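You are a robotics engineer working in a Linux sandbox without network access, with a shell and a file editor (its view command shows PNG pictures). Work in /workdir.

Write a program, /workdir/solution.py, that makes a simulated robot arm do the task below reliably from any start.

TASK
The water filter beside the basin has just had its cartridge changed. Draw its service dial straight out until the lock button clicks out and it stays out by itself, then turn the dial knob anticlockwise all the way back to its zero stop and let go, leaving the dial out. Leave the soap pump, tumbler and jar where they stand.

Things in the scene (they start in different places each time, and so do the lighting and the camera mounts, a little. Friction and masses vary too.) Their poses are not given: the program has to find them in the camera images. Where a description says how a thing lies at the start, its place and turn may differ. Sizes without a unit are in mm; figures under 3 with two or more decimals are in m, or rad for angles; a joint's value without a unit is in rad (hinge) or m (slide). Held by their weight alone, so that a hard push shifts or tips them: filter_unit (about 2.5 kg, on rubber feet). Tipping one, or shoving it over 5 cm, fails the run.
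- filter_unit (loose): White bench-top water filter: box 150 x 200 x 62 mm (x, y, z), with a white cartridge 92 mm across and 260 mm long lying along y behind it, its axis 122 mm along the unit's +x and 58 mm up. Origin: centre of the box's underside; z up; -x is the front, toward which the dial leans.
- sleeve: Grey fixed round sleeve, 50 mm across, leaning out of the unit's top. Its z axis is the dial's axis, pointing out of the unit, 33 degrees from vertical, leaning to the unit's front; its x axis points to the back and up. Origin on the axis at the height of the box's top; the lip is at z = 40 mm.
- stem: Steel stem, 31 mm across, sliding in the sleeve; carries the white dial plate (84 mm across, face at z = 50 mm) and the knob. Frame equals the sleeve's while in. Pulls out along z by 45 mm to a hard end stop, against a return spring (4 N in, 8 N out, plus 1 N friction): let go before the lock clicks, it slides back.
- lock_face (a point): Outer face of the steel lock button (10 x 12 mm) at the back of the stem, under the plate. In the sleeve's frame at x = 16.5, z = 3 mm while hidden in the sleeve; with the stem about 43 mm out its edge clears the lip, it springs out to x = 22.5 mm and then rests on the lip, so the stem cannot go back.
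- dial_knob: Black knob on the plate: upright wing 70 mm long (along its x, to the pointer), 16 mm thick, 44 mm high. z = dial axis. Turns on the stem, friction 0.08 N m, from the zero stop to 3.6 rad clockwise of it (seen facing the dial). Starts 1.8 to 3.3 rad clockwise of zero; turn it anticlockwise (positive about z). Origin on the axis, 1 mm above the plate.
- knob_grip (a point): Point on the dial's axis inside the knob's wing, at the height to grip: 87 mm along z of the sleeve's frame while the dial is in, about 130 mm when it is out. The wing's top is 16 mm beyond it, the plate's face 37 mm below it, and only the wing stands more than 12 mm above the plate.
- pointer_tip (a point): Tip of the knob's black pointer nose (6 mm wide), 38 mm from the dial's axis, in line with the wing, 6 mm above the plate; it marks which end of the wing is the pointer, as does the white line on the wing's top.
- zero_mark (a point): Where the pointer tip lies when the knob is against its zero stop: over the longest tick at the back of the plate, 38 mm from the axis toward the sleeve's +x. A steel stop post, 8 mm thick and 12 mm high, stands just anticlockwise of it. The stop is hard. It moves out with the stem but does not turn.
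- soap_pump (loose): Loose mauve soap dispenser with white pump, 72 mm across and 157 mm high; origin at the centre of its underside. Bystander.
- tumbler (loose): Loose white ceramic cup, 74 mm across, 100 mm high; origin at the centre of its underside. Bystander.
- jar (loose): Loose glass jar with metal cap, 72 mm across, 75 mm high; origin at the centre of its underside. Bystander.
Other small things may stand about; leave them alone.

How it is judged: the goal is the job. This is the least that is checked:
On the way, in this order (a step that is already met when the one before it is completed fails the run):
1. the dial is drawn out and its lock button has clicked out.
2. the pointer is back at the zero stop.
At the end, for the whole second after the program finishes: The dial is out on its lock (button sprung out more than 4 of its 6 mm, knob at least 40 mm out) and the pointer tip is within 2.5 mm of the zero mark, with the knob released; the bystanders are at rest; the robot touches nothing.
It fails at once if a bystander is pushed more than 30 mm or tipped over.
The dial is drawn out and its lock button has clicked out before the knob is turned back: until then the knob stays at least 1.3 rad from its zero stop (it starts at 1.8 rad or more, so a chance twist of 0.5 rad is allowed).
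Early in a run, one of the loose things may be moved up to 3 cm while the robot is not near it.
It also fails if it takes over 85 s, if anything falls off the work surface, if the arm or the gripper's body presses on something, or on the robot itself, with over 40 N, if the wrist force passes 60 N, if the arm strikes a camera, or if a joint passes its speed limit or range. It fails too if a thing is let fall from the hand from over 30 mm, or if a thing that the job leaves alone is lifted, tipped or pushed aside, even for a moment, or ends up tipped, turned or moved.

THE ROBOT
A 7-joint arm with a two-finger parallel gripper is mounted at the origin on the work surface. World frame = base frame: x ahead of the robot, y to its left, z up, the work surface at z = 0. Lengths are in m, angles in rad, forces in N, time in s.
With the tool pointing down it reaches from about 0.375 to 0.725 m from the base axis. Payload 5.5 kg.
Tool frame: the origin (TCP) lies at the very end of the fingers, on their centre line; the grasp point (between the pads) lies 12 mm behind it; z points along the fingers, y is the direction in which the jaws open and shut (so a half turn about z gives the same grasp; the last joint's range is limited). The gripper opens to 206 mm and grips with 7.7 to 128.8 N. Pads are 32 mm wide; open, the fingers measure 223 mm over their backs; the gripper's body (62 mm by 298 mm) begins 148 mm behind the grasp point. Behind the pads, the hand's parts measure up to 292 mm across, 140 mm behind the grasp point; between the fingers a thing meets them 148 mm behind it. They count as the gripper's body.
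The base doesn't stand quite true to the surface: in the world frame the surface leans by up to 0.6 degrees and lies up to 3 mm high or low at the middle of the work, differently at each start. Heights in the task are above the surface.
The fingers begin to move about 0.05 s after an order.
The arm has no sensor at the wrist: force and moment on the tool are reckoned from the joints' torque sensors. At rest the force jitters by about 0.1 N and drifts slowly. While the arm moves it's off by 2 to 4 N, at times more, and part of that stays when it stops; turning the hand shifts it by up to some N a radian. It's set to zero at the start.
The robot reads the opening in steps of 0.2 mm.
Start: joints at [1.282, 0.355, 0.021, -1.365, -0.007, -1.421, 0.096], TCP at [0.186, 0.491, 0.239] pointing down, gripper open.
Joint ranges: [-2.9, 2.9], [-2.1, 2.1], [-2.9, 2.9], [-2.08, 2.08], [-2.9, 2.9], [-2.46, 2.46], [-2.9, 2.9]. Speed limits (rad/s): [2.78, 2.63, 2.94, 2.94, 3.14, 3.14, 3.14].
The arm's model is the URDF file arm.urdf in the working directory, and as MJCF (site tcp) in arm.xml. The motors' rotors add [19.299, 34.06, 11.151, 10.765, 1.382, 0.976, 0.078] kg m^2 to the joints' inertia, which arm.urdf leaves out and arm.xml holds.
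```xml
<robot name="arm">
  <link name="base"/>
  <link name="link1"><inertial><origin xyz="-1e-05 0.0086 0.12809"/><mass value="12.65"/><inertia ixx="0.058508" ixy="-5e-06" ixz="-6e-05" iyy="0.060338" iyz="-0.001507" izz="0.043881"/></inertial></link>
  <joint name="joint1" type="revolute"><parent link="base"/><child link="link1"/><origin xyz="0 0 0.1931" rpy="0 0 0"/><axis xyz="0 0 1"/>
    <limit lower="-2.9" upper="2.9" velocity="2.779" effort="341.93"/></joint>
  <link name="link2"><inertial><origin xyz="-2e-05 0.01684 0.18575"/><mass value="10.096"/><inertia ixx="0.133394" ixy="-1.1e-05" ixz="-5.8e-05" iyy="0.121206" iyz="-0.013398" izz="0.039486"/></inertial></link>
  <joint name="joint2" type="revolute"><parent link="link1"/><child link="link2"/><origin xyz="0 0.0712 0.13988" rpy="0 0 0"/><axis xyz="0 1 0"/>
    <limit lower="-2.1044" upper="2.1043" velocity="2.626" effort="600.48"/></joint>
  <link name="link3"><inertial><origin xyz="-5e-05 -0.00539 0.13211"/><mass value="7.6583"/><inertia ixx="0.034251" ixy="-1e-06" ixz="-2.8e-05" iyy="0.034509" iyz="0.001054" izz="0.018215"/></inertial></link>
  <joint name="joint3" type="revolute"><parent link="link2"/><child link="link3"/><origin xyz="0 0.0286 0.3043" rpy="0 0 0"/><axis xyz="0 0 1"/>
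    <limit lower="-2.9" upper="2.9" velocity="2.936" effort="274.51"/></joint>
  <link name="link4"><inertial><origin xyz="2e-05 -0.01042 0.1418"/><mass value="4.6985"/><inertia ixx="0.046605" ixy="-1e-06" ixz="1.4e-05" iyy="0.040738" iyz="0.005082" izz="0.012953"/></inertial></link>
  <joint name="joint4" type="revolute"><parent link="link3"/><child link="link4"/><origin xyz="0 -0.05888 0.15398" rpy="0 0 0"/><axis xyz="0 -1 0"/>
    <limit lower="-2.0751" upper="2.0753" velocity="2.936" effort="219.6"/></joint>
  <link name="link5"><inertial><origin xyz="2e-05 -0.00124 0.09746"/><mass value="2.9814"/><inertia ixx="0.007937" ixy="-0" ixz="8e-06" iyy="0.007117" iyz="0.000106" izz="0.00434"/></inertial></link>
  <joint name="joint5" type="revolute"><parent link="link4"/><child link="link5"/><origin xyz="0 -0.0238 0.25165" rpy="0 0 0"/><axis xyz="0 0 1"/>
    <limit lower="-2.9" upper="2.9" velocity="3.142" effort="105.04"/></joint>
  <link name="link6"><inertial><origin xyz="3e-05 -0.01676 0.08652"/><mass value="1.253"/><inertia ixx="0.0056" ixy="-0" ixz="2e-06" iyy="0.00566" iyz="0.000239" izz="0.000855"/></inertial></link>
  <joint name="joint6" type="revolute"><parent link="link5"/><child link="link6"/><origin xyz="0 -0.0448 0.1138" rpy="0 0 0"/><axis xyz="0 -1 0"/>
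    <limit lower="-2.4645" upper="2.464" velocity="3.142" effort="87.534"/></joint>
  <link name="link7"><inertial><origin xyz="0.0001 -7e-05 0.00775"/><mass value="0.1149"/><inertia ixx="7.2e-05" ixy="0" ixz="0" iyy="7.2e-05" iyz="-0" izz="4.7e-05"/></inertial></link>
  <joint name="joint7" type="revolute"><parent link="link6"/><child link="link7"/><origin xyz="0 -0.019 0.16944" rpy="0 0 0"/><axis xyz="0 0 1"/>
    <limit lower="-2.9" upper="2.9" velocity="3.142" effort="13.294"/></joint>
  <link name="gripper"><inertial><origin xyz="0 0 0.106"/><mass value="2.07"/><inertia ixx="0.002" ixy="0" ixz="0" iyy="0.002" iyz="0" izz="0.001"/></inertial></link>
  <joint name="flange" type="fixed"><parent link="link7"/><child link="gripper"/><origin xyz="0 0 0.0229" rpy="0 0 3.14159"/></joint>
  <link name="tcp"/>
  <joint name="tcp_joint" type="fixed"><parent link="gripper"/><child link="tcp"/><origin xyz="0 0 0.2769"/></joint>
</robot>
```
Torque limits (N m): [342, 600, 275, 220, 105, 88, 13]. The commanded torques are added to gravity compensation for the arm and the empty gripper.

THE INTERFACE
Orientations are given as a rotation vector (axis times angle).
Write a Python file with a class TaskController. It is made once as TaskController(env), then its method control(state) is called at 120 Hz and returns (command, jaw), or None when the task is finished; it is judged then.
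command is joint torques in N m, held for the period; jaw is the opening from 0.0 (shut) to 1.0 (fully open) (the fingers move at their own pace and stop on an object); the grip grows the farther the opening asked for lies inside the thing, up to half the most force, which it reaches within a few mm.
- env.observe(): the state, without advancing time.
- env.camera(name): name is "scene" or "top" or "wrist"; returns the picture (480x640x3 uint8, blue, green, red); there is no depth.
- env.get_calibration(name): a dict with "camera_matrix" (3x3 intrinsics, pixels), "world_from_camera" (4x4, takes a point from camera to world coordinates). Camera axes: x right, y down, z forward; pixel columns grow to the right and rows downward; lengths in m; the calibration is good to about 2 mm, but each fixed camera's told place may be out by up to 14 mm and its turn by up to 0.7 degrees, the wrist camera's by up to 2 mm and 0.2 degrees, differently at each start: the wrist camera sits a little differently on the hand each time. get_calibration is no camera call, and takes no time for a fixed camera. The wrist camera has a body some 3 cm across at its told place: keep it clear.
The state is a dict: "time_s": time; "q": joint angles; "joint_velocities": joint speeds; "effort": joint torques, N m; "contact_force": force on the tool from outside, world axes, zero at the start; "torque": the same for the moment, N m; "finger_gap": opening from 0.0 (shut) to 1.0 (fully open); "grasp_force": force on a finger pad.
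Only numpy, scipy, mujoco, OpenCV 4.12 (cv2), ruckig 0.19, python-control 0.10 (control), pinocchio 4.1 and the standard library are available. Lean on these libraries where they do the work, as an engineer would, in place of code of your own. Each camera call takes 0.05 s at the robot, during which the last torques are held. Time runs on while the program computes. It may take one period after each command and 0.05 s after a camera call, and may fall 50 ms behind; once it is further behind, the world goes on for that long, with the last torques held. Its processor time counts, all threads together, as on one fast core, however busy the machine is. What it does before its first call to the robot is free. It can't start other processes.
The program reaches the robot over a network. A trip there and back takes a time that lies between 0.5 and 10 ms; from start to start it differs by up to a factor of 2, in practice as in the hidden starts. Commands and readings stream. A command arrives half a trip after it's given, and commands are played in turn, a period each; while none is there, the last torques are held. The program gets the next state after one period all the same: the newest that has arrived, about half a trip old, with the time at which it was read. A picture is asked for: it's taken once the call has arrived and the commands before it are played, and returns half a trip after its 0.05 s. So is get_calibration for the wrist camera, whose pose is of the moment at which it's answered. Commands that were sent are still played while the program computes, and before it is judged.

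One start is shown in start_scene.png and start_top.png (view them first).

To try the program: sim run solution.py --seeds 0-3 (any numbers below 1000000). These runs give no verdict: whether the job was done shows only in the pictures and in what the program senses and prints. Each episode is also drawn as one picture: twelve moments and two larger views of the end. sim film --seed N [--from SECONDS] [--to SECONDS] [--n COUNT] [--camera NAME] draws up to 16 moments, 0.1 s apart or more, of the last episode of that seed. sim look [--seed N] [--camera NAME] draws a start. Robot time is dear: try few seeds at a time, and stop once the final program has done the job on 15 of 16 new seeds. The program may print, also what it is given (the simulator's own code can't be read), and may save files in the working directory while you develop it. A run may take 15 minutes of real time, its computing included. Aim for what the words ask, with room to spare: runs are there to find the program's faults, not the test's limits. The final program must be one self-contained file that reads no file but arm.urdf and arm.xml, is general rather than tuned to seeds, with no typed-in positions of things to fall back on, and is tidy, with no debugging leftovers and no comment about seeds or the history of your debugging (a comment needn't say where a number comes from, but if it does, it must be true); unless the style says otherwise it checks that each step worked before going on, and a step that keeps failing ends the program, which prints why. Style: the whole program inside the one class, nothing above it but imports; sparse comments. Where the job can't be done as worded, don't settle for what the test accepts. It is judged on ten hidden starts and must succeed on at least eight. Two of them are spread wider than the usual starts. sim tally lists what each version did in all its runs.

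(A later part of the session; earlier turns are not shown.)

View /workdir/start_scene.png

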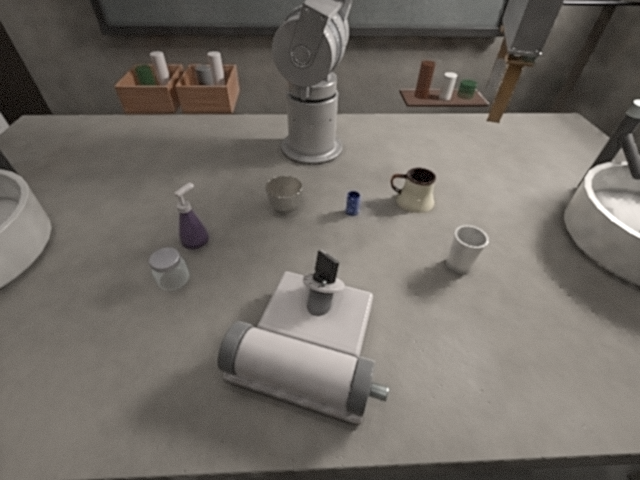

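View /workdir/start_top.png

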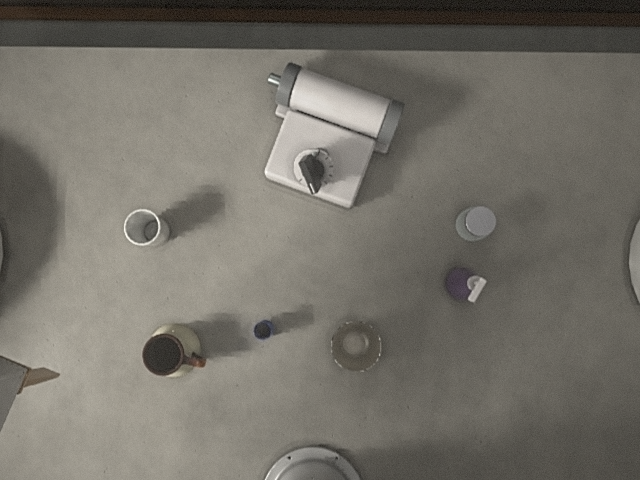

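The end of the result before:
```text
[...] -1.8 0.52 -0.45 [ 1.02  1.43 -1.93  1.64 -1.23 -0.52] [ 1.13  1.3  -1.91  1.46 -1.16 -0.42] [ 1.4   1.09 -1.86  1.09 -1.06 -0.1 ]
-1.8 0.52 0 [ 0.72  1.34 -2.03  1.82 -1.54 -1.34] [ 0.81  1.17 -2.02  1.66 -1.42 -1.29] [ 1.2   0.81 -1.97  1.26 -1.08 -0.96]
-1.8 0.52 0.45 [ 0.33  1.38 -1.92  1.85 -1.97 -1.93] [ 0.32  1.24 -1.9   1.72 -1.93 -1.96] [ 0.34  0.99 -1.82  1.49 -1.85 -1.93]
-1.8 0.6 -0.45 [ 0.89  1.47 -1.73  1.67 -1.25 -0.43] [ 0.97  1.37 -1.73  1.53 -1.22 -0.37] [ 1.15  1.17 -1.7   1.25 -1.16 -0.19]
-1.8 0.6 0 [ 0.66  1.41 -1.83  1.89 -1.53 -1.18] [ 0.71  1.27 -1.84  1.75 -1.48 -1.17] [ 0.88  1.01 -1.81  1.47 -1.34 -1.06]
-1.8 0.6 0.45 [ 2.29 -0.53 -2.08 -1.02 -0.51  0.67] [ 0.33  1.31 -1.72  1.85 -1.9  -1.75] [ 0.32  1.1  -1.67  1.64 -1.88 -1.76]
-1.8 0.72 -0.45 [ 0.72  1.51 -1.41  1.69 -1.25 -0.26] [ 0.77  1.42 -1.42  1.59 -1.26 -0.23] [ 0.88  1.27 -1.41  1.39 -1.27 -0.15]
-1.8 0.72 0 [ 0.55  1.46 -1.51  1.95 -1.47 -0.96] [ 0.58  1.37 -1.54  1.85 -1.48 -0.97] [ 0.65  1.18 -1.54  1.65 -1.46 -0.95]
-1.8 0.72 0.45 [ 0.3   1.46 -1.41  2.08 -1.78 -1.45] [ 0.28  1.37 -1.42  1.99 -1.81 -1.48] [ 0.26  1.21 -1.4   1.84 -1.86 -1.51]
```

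```bash
cd /workdir; cat > dev/collect.py <<'E'
import pickle, time
import cv2, mujoco, numpy as np
from scipy.spatial.transform import Rotation


class TaskController:
    DT = 1/120
    LEAN = np.radians(33)
    def __init__(self, env):
        self.env = env
        self.model = mujoco.MjModel.from_xml_path("arm.xml")
        self.data = mujoco.MjData(self.model)
        self.low, self.high = self.model.jnt_range.T
        if env is None: return
        self.state = env.observe()
        self.q_ref = np.array(self.state["q"]); self.v_ref=np.zeros(7); self.a_ref=np.zeros(7)
        self.bias=np.zeros(7); self.jaw=1.0
        self.job=self.run(); self.log=[]; self.shots=[]
    def fk(self,q):
        d=self.data; d.qpos[:]=q; mujoco.mj_kinematics(self.model,d); mujoco.mj_comPos(self.model,d)
        J=np.zeros((6,7)); mujoco.mj_jacSite(self.model,d,J[:3],J[3:],0)
        return d.site_xpos[0].copy(), d.site_xmat[0].reshape(3,3).copy(), J
    def ik(self,p,R,q,n=60):
        q=q.copy(); W=np.array([1000,1000,1000,100,100,100.])
        for _ in range(n):
            P,Q,J=self.fk(q)
            e=np.r_[p-P,cv2.Rodrigues(R@Q.T)[0].ravel()]*W; J=J*W[:,None]
            over=q-np.clip(q,self.low+.05,self.high-.05); w=np.where(over!=0,1e6,0); g=J.T@e-w*over
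            w[2]+=1; g[2]+=-1.6-q[2]
            dq=np.linalg.solve(J.T@J+np.diag(w+.01),g); q+=dq*min(1,.2/max(abs(dq).max(),1e-9))
        return q
    def control(self,st):
        self.state=st
        try: next(self.job)
        except StopIteration:
            pickle.dump((self.shots,self.log),open("data/c%d.pkl"%(time.time()*10),"wb")); return None
        q,v=np.array(st["q"]),np.array(st["joint_velocities"])
        d=self.data; d.qpos[:]=q; d.qvel[:]=0; mujoco.mj_forward(self.model,d); g=d.qfrc_bias.copy()
        d.qvel[:]=self.v_ref; mujoco.mj_forward(self.model,d)
        M=np.zeros((7,7)); mujoco.mj_fullM(self.model,d,M) if False else None
        def Mx(a):
            o=np.zeros(7); mujoco.mj_mulM(self.model,d,o,a); return o
        e=self.q_ref-self.v_ref*0.012-q
        self.bias+=Mx(1500*e)*self.DT
        tau=Mx(self.a_ref+400*e+34*(self.v_ref-self.a_ref*.012-v))+d.qfrc_bias-g+self.bias
        self.log.append(np.r_[st["time_s"],q,v,self.q_ref,self.v_ref,self.a_ref,tau,st["effort"]-g,st["contact_force"],st["torque"],st["finger_gap"]])
        return tau,self.jaw
    def move(self,q1,speed=1.0):
        q0=self.q_ref.copy(); d=q1-q0
        T=max(.5,1.875*np.max(abs(d)/np.array([1,1,1.3,1.3,1.6,1.6,2.]))/speed); n=int(T/self.DT); T=n*self.DT
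        for i in range(1,n+1):
            s=i/n
            self.q_ref=q0+d*(10*s**3-15*s**4+6*s**5); self.v_ref=d*30*s*s*(1-s)**2/T; self.a_ref=d*60*s*(1-s)*(1-2*s)/T**2
            yield
    def wait(self,t):
        for _ in range(int(t/self.DT)): yield
    def shot(self,n):
        im=self.env.camera(n); c=self.env.get_calibration(n)
        self.shots.append((n,im,c["camera_matrix"],c["world_from_camera"],np.array(self.env.observe()["q"]))); return self.shots[-1][1:4]
    def outline(self):
        P=[];D=[]
        def line(a,b,n):
            a,b=np.array(a),np.array(b)
            for s in (np.arange(n)+.5)/n: P.append(a+(b-a)*s); D.append((b-a)/np.linalg.norm(b-a))
        line((-73,-90,60),(-73,90,60),12)
        for y in(-1,1):
            line((-65,98*y,60),(65,98*y,60),10)
            for yy in (105,130):
              for a in np.linspace(-1,1,6):
                P.append(np.array([122+46*np.sin(a),y*yy,58+46*np.cos(a)])); D.append(np.array([np.cos(a),0,-np.sin(a)]))
        line((168,-100,58),(168,100,58),10); line((76,-90,60),(76,90,60),8)
        return np.array(P)/1000,np.array(D)
    def proj(self,X,K,T):
        c=(X-T[:3,3])@T[:3,:3]; return c[...,:2]/c[...,2:]*K[0,0]+K[:2,2]
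    def coarse(self,im,K,T):
        g=np.log(cv2.GaussianBlur(cv2.cvtColor(im,cv2.COLOR_BGR2GRAY).astype(np.float32),(0,0),1.5)+10)
        gx,gy=cv2.Sobel(g,-1,1,0)/8,cv2.Sobel(g,-1,0,1)/8
        xy=np.stack(np.meshgrid(np.arange(.3,.9,.005),np.arange(-.55,.55,.005)),-1).reshape(-1,2)
        def look(a,u): return a[np.clip(u[...,1]+.5,0,479).astype(int),np.clip(u[...,0]+.5,0,639).astype(int)]
        u=self.proj(np.c_[xy,np.full(len(xy),.12)],K,T)
        xy=xy[look(cv2.dilate(g,np.ones((41,41)))-g,u)>.8]
        P,D=self.outline(); best=(-1,)
        for yaw in np.arange(-1.2,1.2,.06):
            R=Rotation.from_euler('z',yaw).as_matrix()
            X=np.c_[xy,np.zeros(len(xy))][:,None]+((P+[.045,0,0])@R.T)
            u=self.proj(X,K,T); t=D@R.T@T[:3,:2]; t/=np.linalg.norm(t,axis=1)[:,None]
            a,b=look(gx,u),look(gy,u)
            s=np.minimum(abs(a*t[:,1]-b*t[:,0])-abs(a*t[:,0]+b*t[:,1]),.05).mean(1); i=s.argmax()
            if s[i]>best[0]: best=(s[i],xy[i]+R[:2,0]*.045,yaw,len(xy))
        return best
    def run(self):
        b=self.coarse(*self.shot("top")); self.shot("scene"); print(b)
        yield
        print("drift",self.state["q"]-self.q_ref,self.state["time_s"])
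        S=Rotation.from_euler('ZY',[b[2],-self.LEAN]).as_matrix()
        o=np.r_[b[1],.062]-.008*np.array([np.cos(b[2]),np.sin(b[2]),0])
        p,R,_=self.fk(self.q_ref)
        S2=Rotation.from_euler('ZY',[b[2],-.25]).as_matrix()
        g=o+S[:,2]*.087
        q=self.ik(g+S2[:,2]*.15,S2@np.diag([1,-1,-1]),np.array([1,.7,-1.6,-1.8,1.4,-1,-1])); print(q)
        print([round(self.fk(self.q_ref+(q-self.q_ref)*s)[0][2],3) for s in np.linspace(0,1,11)])
        q0=self.q_ref.copy(); q0[1]-=.2
        yield from self.move(q0)
        yield from self.move(q); yield from self.wait(.4); self.shot("wrist"); yield from self.wait(.1)
        q=self.ik(g+S[:,2]*.125,S@np.diag([1,-1,-1]),q); print(q)
        for k in range(3):
            yield from self.move(q); yield from self.wait(.4); self.shot("wrist"); yield from self.wait(.1)
            q=q.copy(); q[6]+=np.pi/2
        self.shot("scene"); self.shot("top")
E
cat > dev/t0.py <<'E'
import sys; sys.path.insert(0,'dev')
from collect import *
import glob
d=pickle.load(open(glob.glob('data/p*.pkl')[0],'rb')); im,c=d['top'];K=c['camera_matrix'];T=c['world_from_camera']
t=TaskController(None); O=[]
for i in range(1,7):
    im=cv2.imread(f'pics/look_{i}.png'); t0=time.time(); b=t.coarse(im,K,T); print(b,time.time()-t0)
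    P,_=t.outline(); u=t.proj(P@Rotation.from_euler('z',b[2]).as_matrix().T+np.r_[b[1],0],K,T)
    for p in u: cv2.circle(im,tuple(p.round().astype(int)),1,(0,0,255),-1)
    O.append(im)
cv2.imwrite('m.png',np.vstack([np.hstack(O[:3]),np.hstack(O[3:6])]))
E
python dev/t0.py
```

View /workdir/m.png

```text
(np.float64(0.03456650262032259), array([0.65211536, 0.21085234]), np.float64(0.36000000000000143), 870) 0.22305727005004883
(np.float64(0.02959843029719788), array([ 0.54711536, -0.14085234]), np.float64(-0.3599999999999992), 578) 0.13184380531311035
(np.float64(0.031853021997587744), array([ 0.595, -0.135]), np.float64(1.1102230246251565e-15), 201) 0.05812239646911621
(np.float64(0.033774673329983074), array([ 0.68211536, -0.01585234]), np.float64(-0.3599999999999992), 674) 0.18482232093811035
(np.float64(0.038763586010283096), array([0.57427297, 0.07194367]), np.float64(-0.17999999999999905), 882) 0.2849721908569336
(np.float64(0.03187140287245884), array([ 0.58467639, -0.04038705]), np.float64(-0.119999999999999), 254) 0.08218121528625488
```

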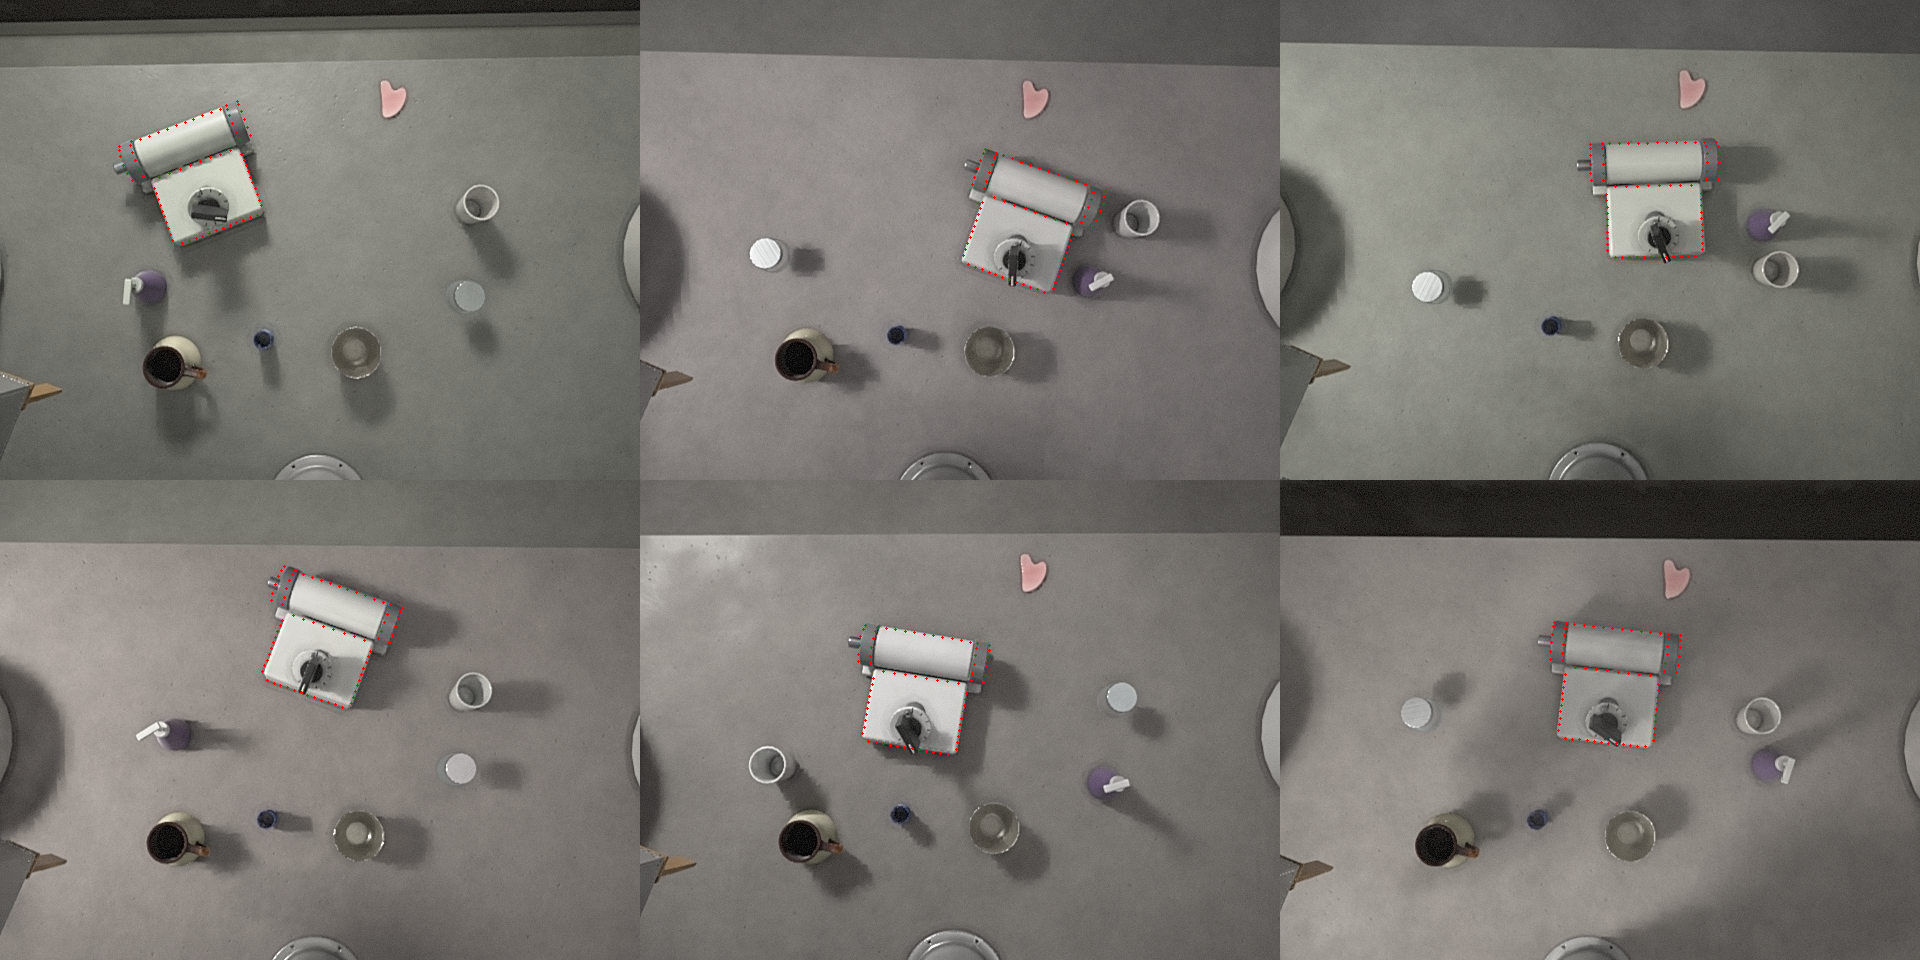

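```bash
cd /workdir; sim run dev/collect.py --seeds 1-2; ls data; python - <<'E'
import pickle,glob,cv2,numpy as np
O=[]
for f in sorted(glob.glob('data/c*.pkl')):
    s,l=pickle.load(open(f,'rb')); w=[x[1] for x in s if x[0]=='wrist']; O+= [np.hstack(w[:2]),np.hstack(w[2:])]
cv2.imwrite('m.png',np.vstack(O))
E
```

View /workdir/m.png

```text
seed 1: ran (10.52 s, 0.14 s of it while the program computed)
  peaks (forces smoothed over 0.04 s; joint_speed as a share of its limit): {'wrist_N': 5.01, 'joint_speed': 0.65}
  printed:
    (np.float64(0.03531118893213511), array([0.64211536, 0.23585234]), np.float64(0.36000000000000143), 820)
    drift [-9.17097330e-07  1.68934497e-06 -8.72973773e-07  3.65761825e-06
      7.45921112e-06  1.99945892e-06  5.00525381e-06] 0.2583
    [ 0.91191782  0.9915544  -1.6        -1.14131452  1.19697185 -1.62495653
     -0.64305124]
    [np.float64(0.238), np.float64(0.217), np.float64(0.203), np.float64(0.195), np.float64(0.192), np.float64(0.195), np.float64(0.202), np.float64(0.214), np.float64(0.231), np.float64(0.254), np.float64(0.28)]
    [ 1.28013229  0.85668041 -1.6        -1.74807219  1.31737832 -1.0985765
     -0.93582353]
seed 2: ran (11.06 s, 0.09 s of it while the program computed)
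  peaks (forces smoothed over 0.04 s; joint_speed as a share of its limit): {'wrist_N': 4.96, 'joint_speed': 0.64}
  printed:
    (np.float64(0.03531228200406139), array([ 0.55211536, -0.14085234]), np.float64(-0.3599999999999992), 582)
    drift [-7.33075846e-06  3.25598303e-06 -6.31701832e-06 -4.44982001e-06
      8.11298300e-06 -8.41225769e-06 -6.42828199e-06] 0.2083
    [ 0.63393938  0.83142766 -1.6        -1.44103899  0.95717956 -1.45996973
     -0.50035083]
    [np.float64(0.238), np.float64(0.216), np.float64(0.2), np.float64(0.19), np.float64(0.185), np.float64(0.186), np.float64(0.192), np.float64(0.204), np.float64(0.222), np.float64(0.247), np.float64(0.28)]
    [ 1.41665391  0.61988656 -1.66125277 -2.02510008  0.77304391 -0.687479
     -0.2084153 ]
seed 1 drawn, picture: /workdir/pics/film_3_1.png
seed 2 drawn, picture: /workdir/pics/film_3_2.png
2 run
c17992150987.pkl
c17992150999.pkl
p17992148511.pkl
```

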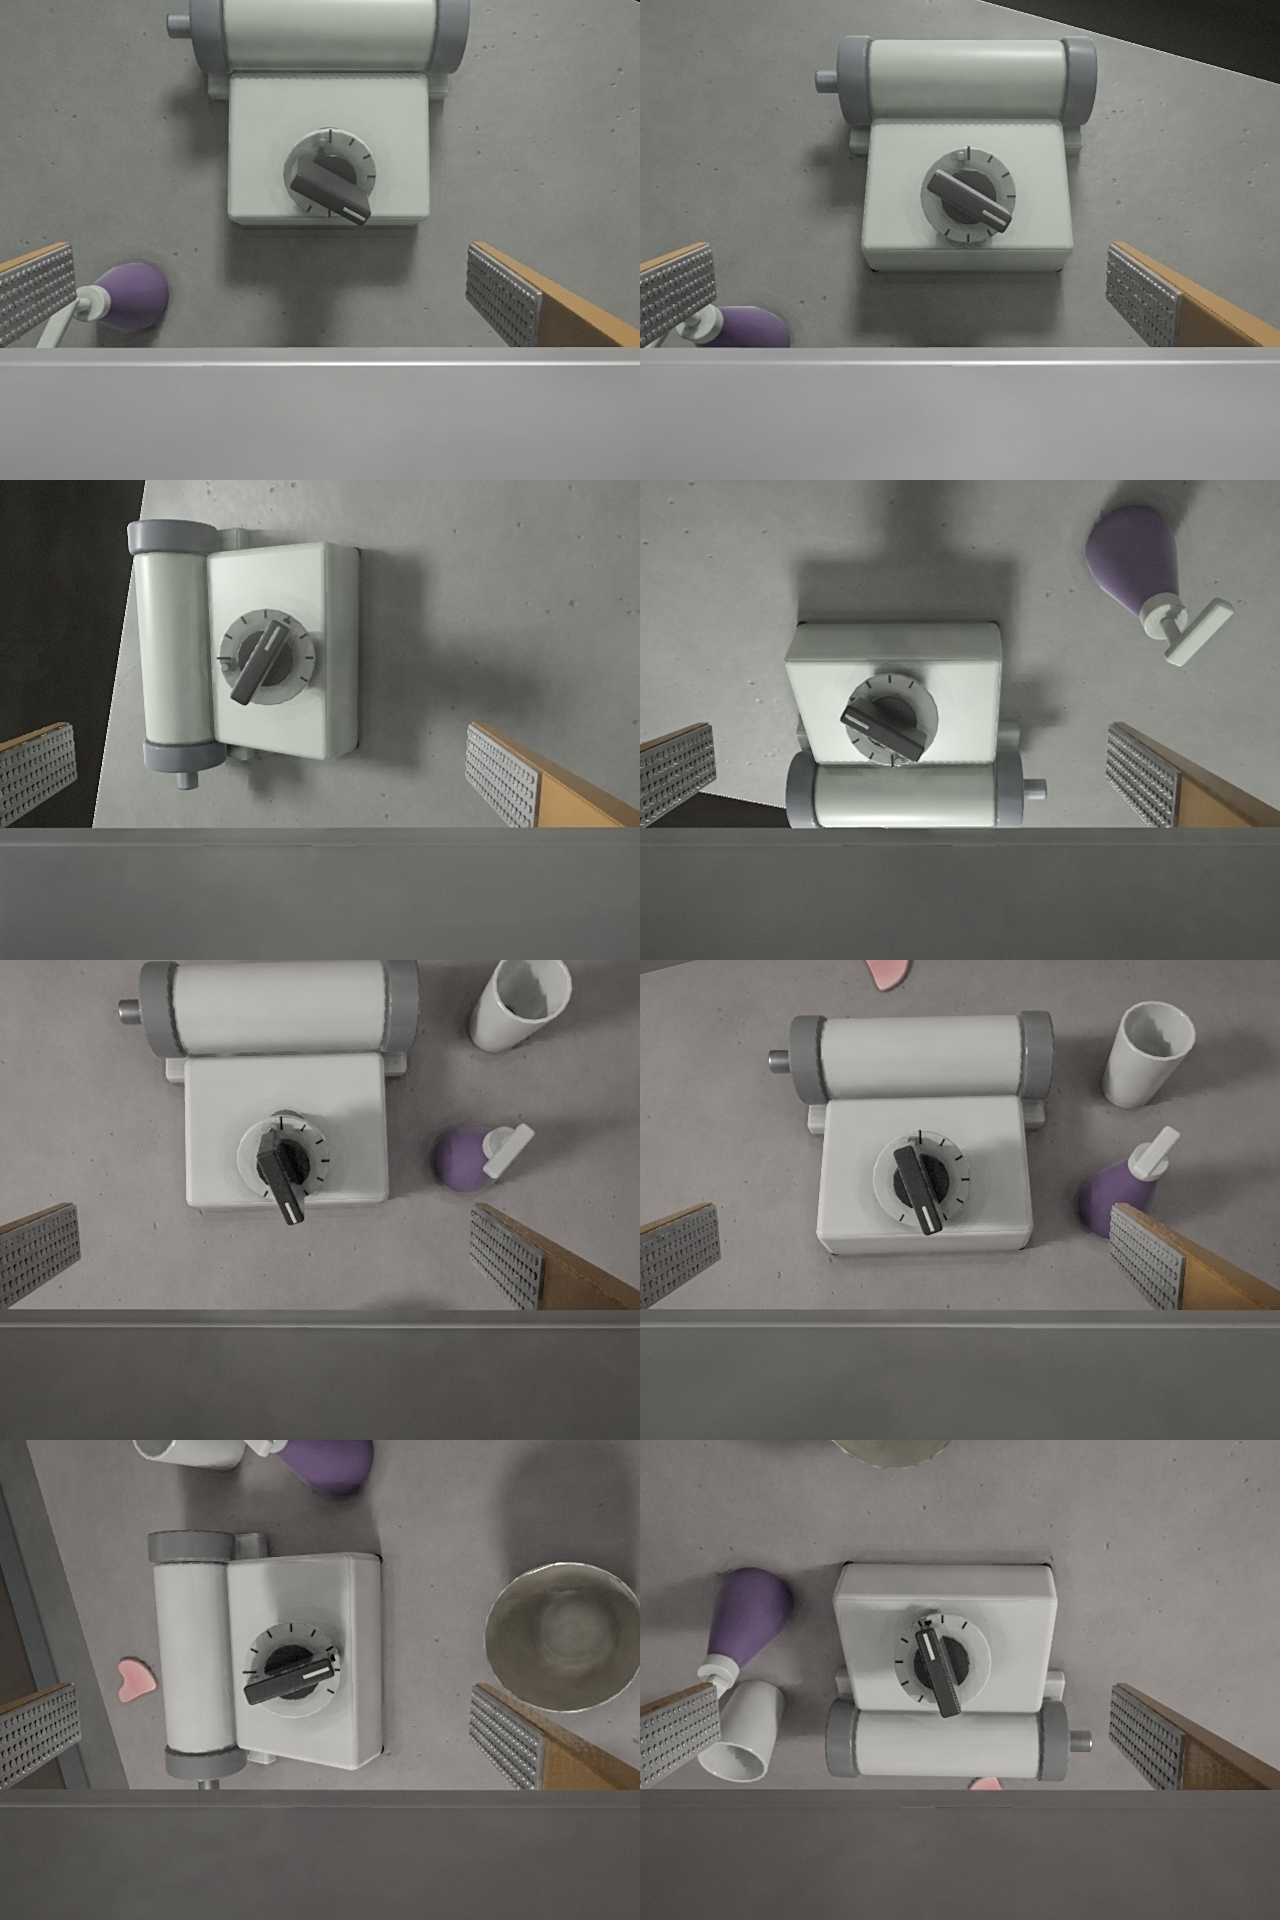

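```bash
cd /workdir; python - <<'E'
import pickle,glob,cv2,numpy as np
O=[]
C=[[(330,178),(328,195),(266,178),(252,240)],[(283,205),(282,218),(292,232),(303,225)]]
for f,c in zip(sorted(glob.glob('data/c*.pkl')),C):
    s,l=pickle.load(open(f,'rb')); w=[x[1] for x in s if x[0]=='wrist']
    O.append(np.hstack([cv2.resize(i[y-62:y+62,x-62:x+62],None,fx=4,fy=4,interpolation=cv2.INTER_CUBIC) for i,(x,y) in zip(w,c)]))
cv2.imwrite('m.png',np.vstack(O))
E
python -c "import matplotlib; print(matplotlib.__version__)"
cat > dev/plot.py <<'E'
import cv2,numpy as np
COL=[(200,0,0),(0,150,0),(0,0,220),(0,150,200),(180,0,180),(160,160,0),(0,0,0)]
def plot(t,panels,fn,W=1500,H=220):
    O=[]
    for name,Y in panels:
        Y=np.asarray(Y,float).reshape(len(t),-1); im=np.full((H,W,3),255,np.uint8); lo,hi=Y.min(),Y.max()+1e-9
        X=70+(t-t[0])/(t[-1]-t[0])*(W-80)
        for s in np.arange(np.ceil(t[0]),t[-1]):
            x=int(70+(s-t[0])/(t[-1]-t[0])*(W-80)); cv2.line(im,(x,0),(x,H),(225,225,225)); cv2.putText(im,str(int(s)),(x,H-2),0,.4,(0,0,0))
        for v in np.linspace(lo,hi,5):
            y=int(H-15-(v-lo)/(hi-lo)*(H-30)); cv2.line(im,(70,y),(W,y),(225,225,225)); cv2.putText(im,'%.3g'%v,(0,y+4),0,.4,(0,0,0))
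        for k in range(Y.shape[1]): cv2.polylines(im,[np.c_[X,H-15-(Y[:,k]-lo)/(hi-lo)*(H-30)].astype(np.int32)],False,COL[k%7],1,cv2.LINE_AA)
        cv2.putText(im,name,(80,14),0,.5,(0,0,0)); O.append(im)
    cv2.imwrite(fn,np.vstack(O))
E
python - <<'E'
import sys; sys.path.insert(0,'/workdir/dev')
from plot import *; import pickle,glob
s,l=pickle.load(open(sorted(glob.glob('/workdir/data/c*.pkl'))[1],'rb')); L=np.array(l); t=L[:,0]
q,v,qr,vr,ar,tau,eff=[L[:,1+7*i:8+7*i] for i in range(7)]; F=L[:,50:53]; M=L[:,53:56]
plot(t,[('v',v),('err',qr-vr*.012-q),('tau',tau),('tau567',tau[:,4:]),('eff',eff),('F',F),('M',M)],'/workdir/p.png')
E
```

View /workdir/m.png

View /workdir/p.png

```text
3.11.2
```

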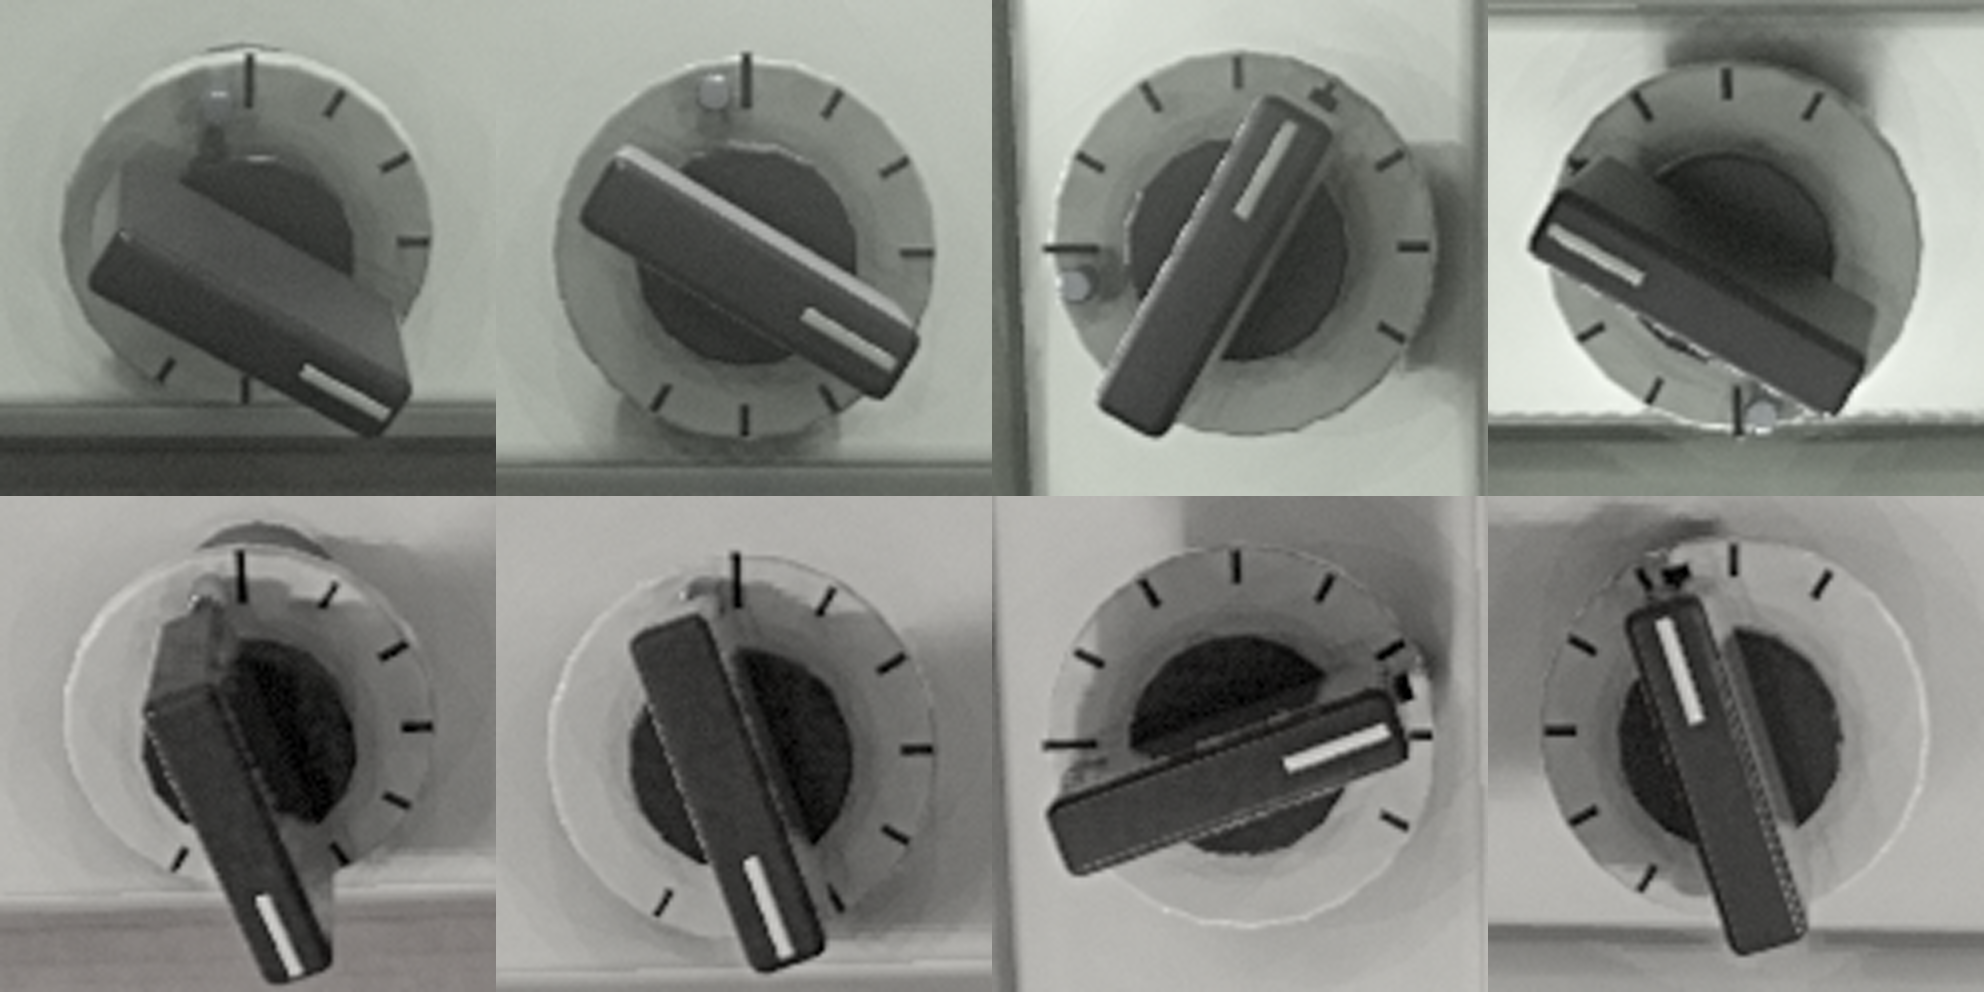

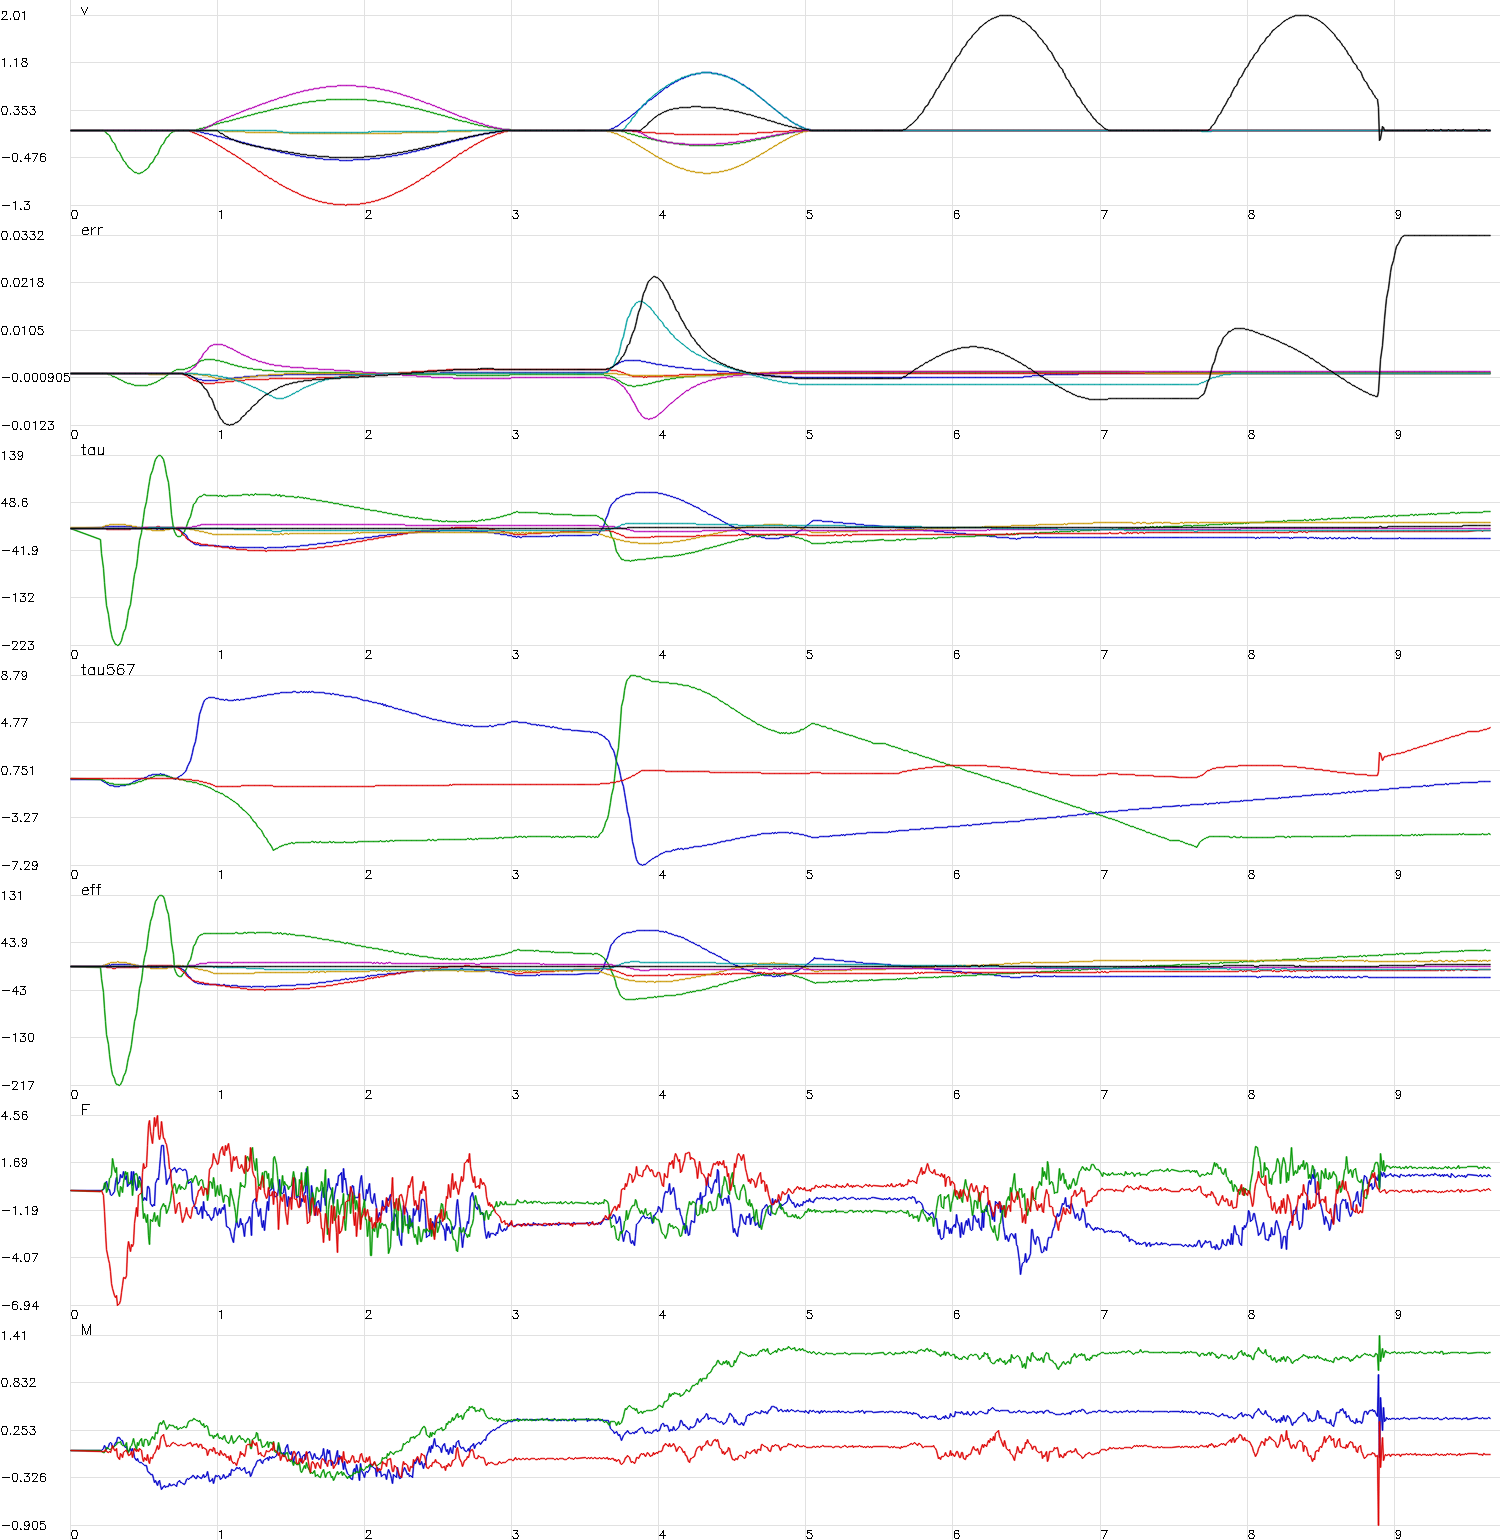

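```bash
cd /workdir; cat > dev/fric.py <<'E'
import pickle,glob,numpy as np,mujoco
from scipy.signal import savgol_filter as sg
np.set_printoptions(precision=3,suppress=True,linewidth=150)
import matplotlib; matplotlib.use('Agg'); import matplotlib.pyplot as plt
m=mujoco.MjModel.from_xml_path("arm.xml"); d=mujoco.MjData(m); m.opt.disableflags|=mujoco.mjtDisableBit.mjDSBL_CONSTRAINT
fig,ax=plt.subplots(2,4,figsize=(18,9)); ax=ax.ravel()
for f in sorted(glob.glob('data/c*.pkl')):
    s,l=pickle.load(open(f,'rb')); L=np.array(l); t=L[:,0]
    q,v,qr,vr,ar,tau,eff=[L[:,1+7*i:8+7*i] for i in range(7)]
    print('dt',np.unique(np.diff(t).round(4),return_counts=True), 'noise',q[-30:].std(0)*1e3,v[-30:].std(0))
    print([ (k,np.std(eff[10+k:90+k,1]-tau[10:90,1]).round(2)) for k in range(5)])
    a=sg(v,9,2,deriv=1,delta=1/120,axis=0); r=[]
    for i in range(len(t)):
        d.qpos[:]=q[i]; d.qvel[:]=0; d.qacc[:]=0; mujoco.mj_inverse(m,d); g=d.qfrc_inverse.copy()
        d.qvel[:]=v[i]; d.qacc[:]=a[i]; mujoco.mj_inverse(m,d); r.append(eff[i]-(d.qfrc_inverse-g))
    r=np.array(r)
    for j in range(7):
        k=(abs(v[:,j])>.01)&(t>.8)&(t<8.7); ax[j].plot(v[k,j],r[k,j],'.',ms=2)
        print(j,np.linalg.lstsq(np.c_[np.sign(v[k,j]),v[k,j]],r[k,j],rcond=None)[0])
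plt.tight_layout(); plt.savefig('p.png',dpi=80)
E
python dev/fric.py
```

View /workdir/p.png

```text
dt (array([0.008, 0.008, 0.058, 0.067, 0.258]), array([686, 346,   2,   2,   1])) noise [0.003 0.003 0.003 0.003 0.003 0.003 0.004] [0. 0. 0. 0. 0. 0. 0.]
[(0, np.float64(9.41)), (1, np.float64(4.15)), (2, np.float64(10.72)), (3, np.float64(19.19)), (4, np.float64(27.64))]
0 [18.96  10.833]
1 [31.945 25.614]
2 [14.096 12.164]
3 [10.013  5.024]
4 [5.231 1.859]
5 [4.16  3.971]
6 [ 0.397 -0.08 ]
dt (array([0.008, 0.008, 0.058, 0.058, 0.067, 0.208]), array([736, 367,   1,   1,   2,   1])) noise [0.003 0.003 0.003 0.003 0.003 0.003 0.003] [0.    0.    0.    0.    0.    0.    0.002]
[(0, np.float64(9.24)), (1, np.float64(4.12)), (2, np.float64(10.79)), (3, np.float64(19.27)), (4, np.float64(27.74))]
0 [17.576 13.526]
1 [31.623 25.188]
2 [13.346 12.161]
3 [9.133 7.047]
4 [4.901 2.537]
5 [4.691 2.297]
6 [0.568 0.132]
```

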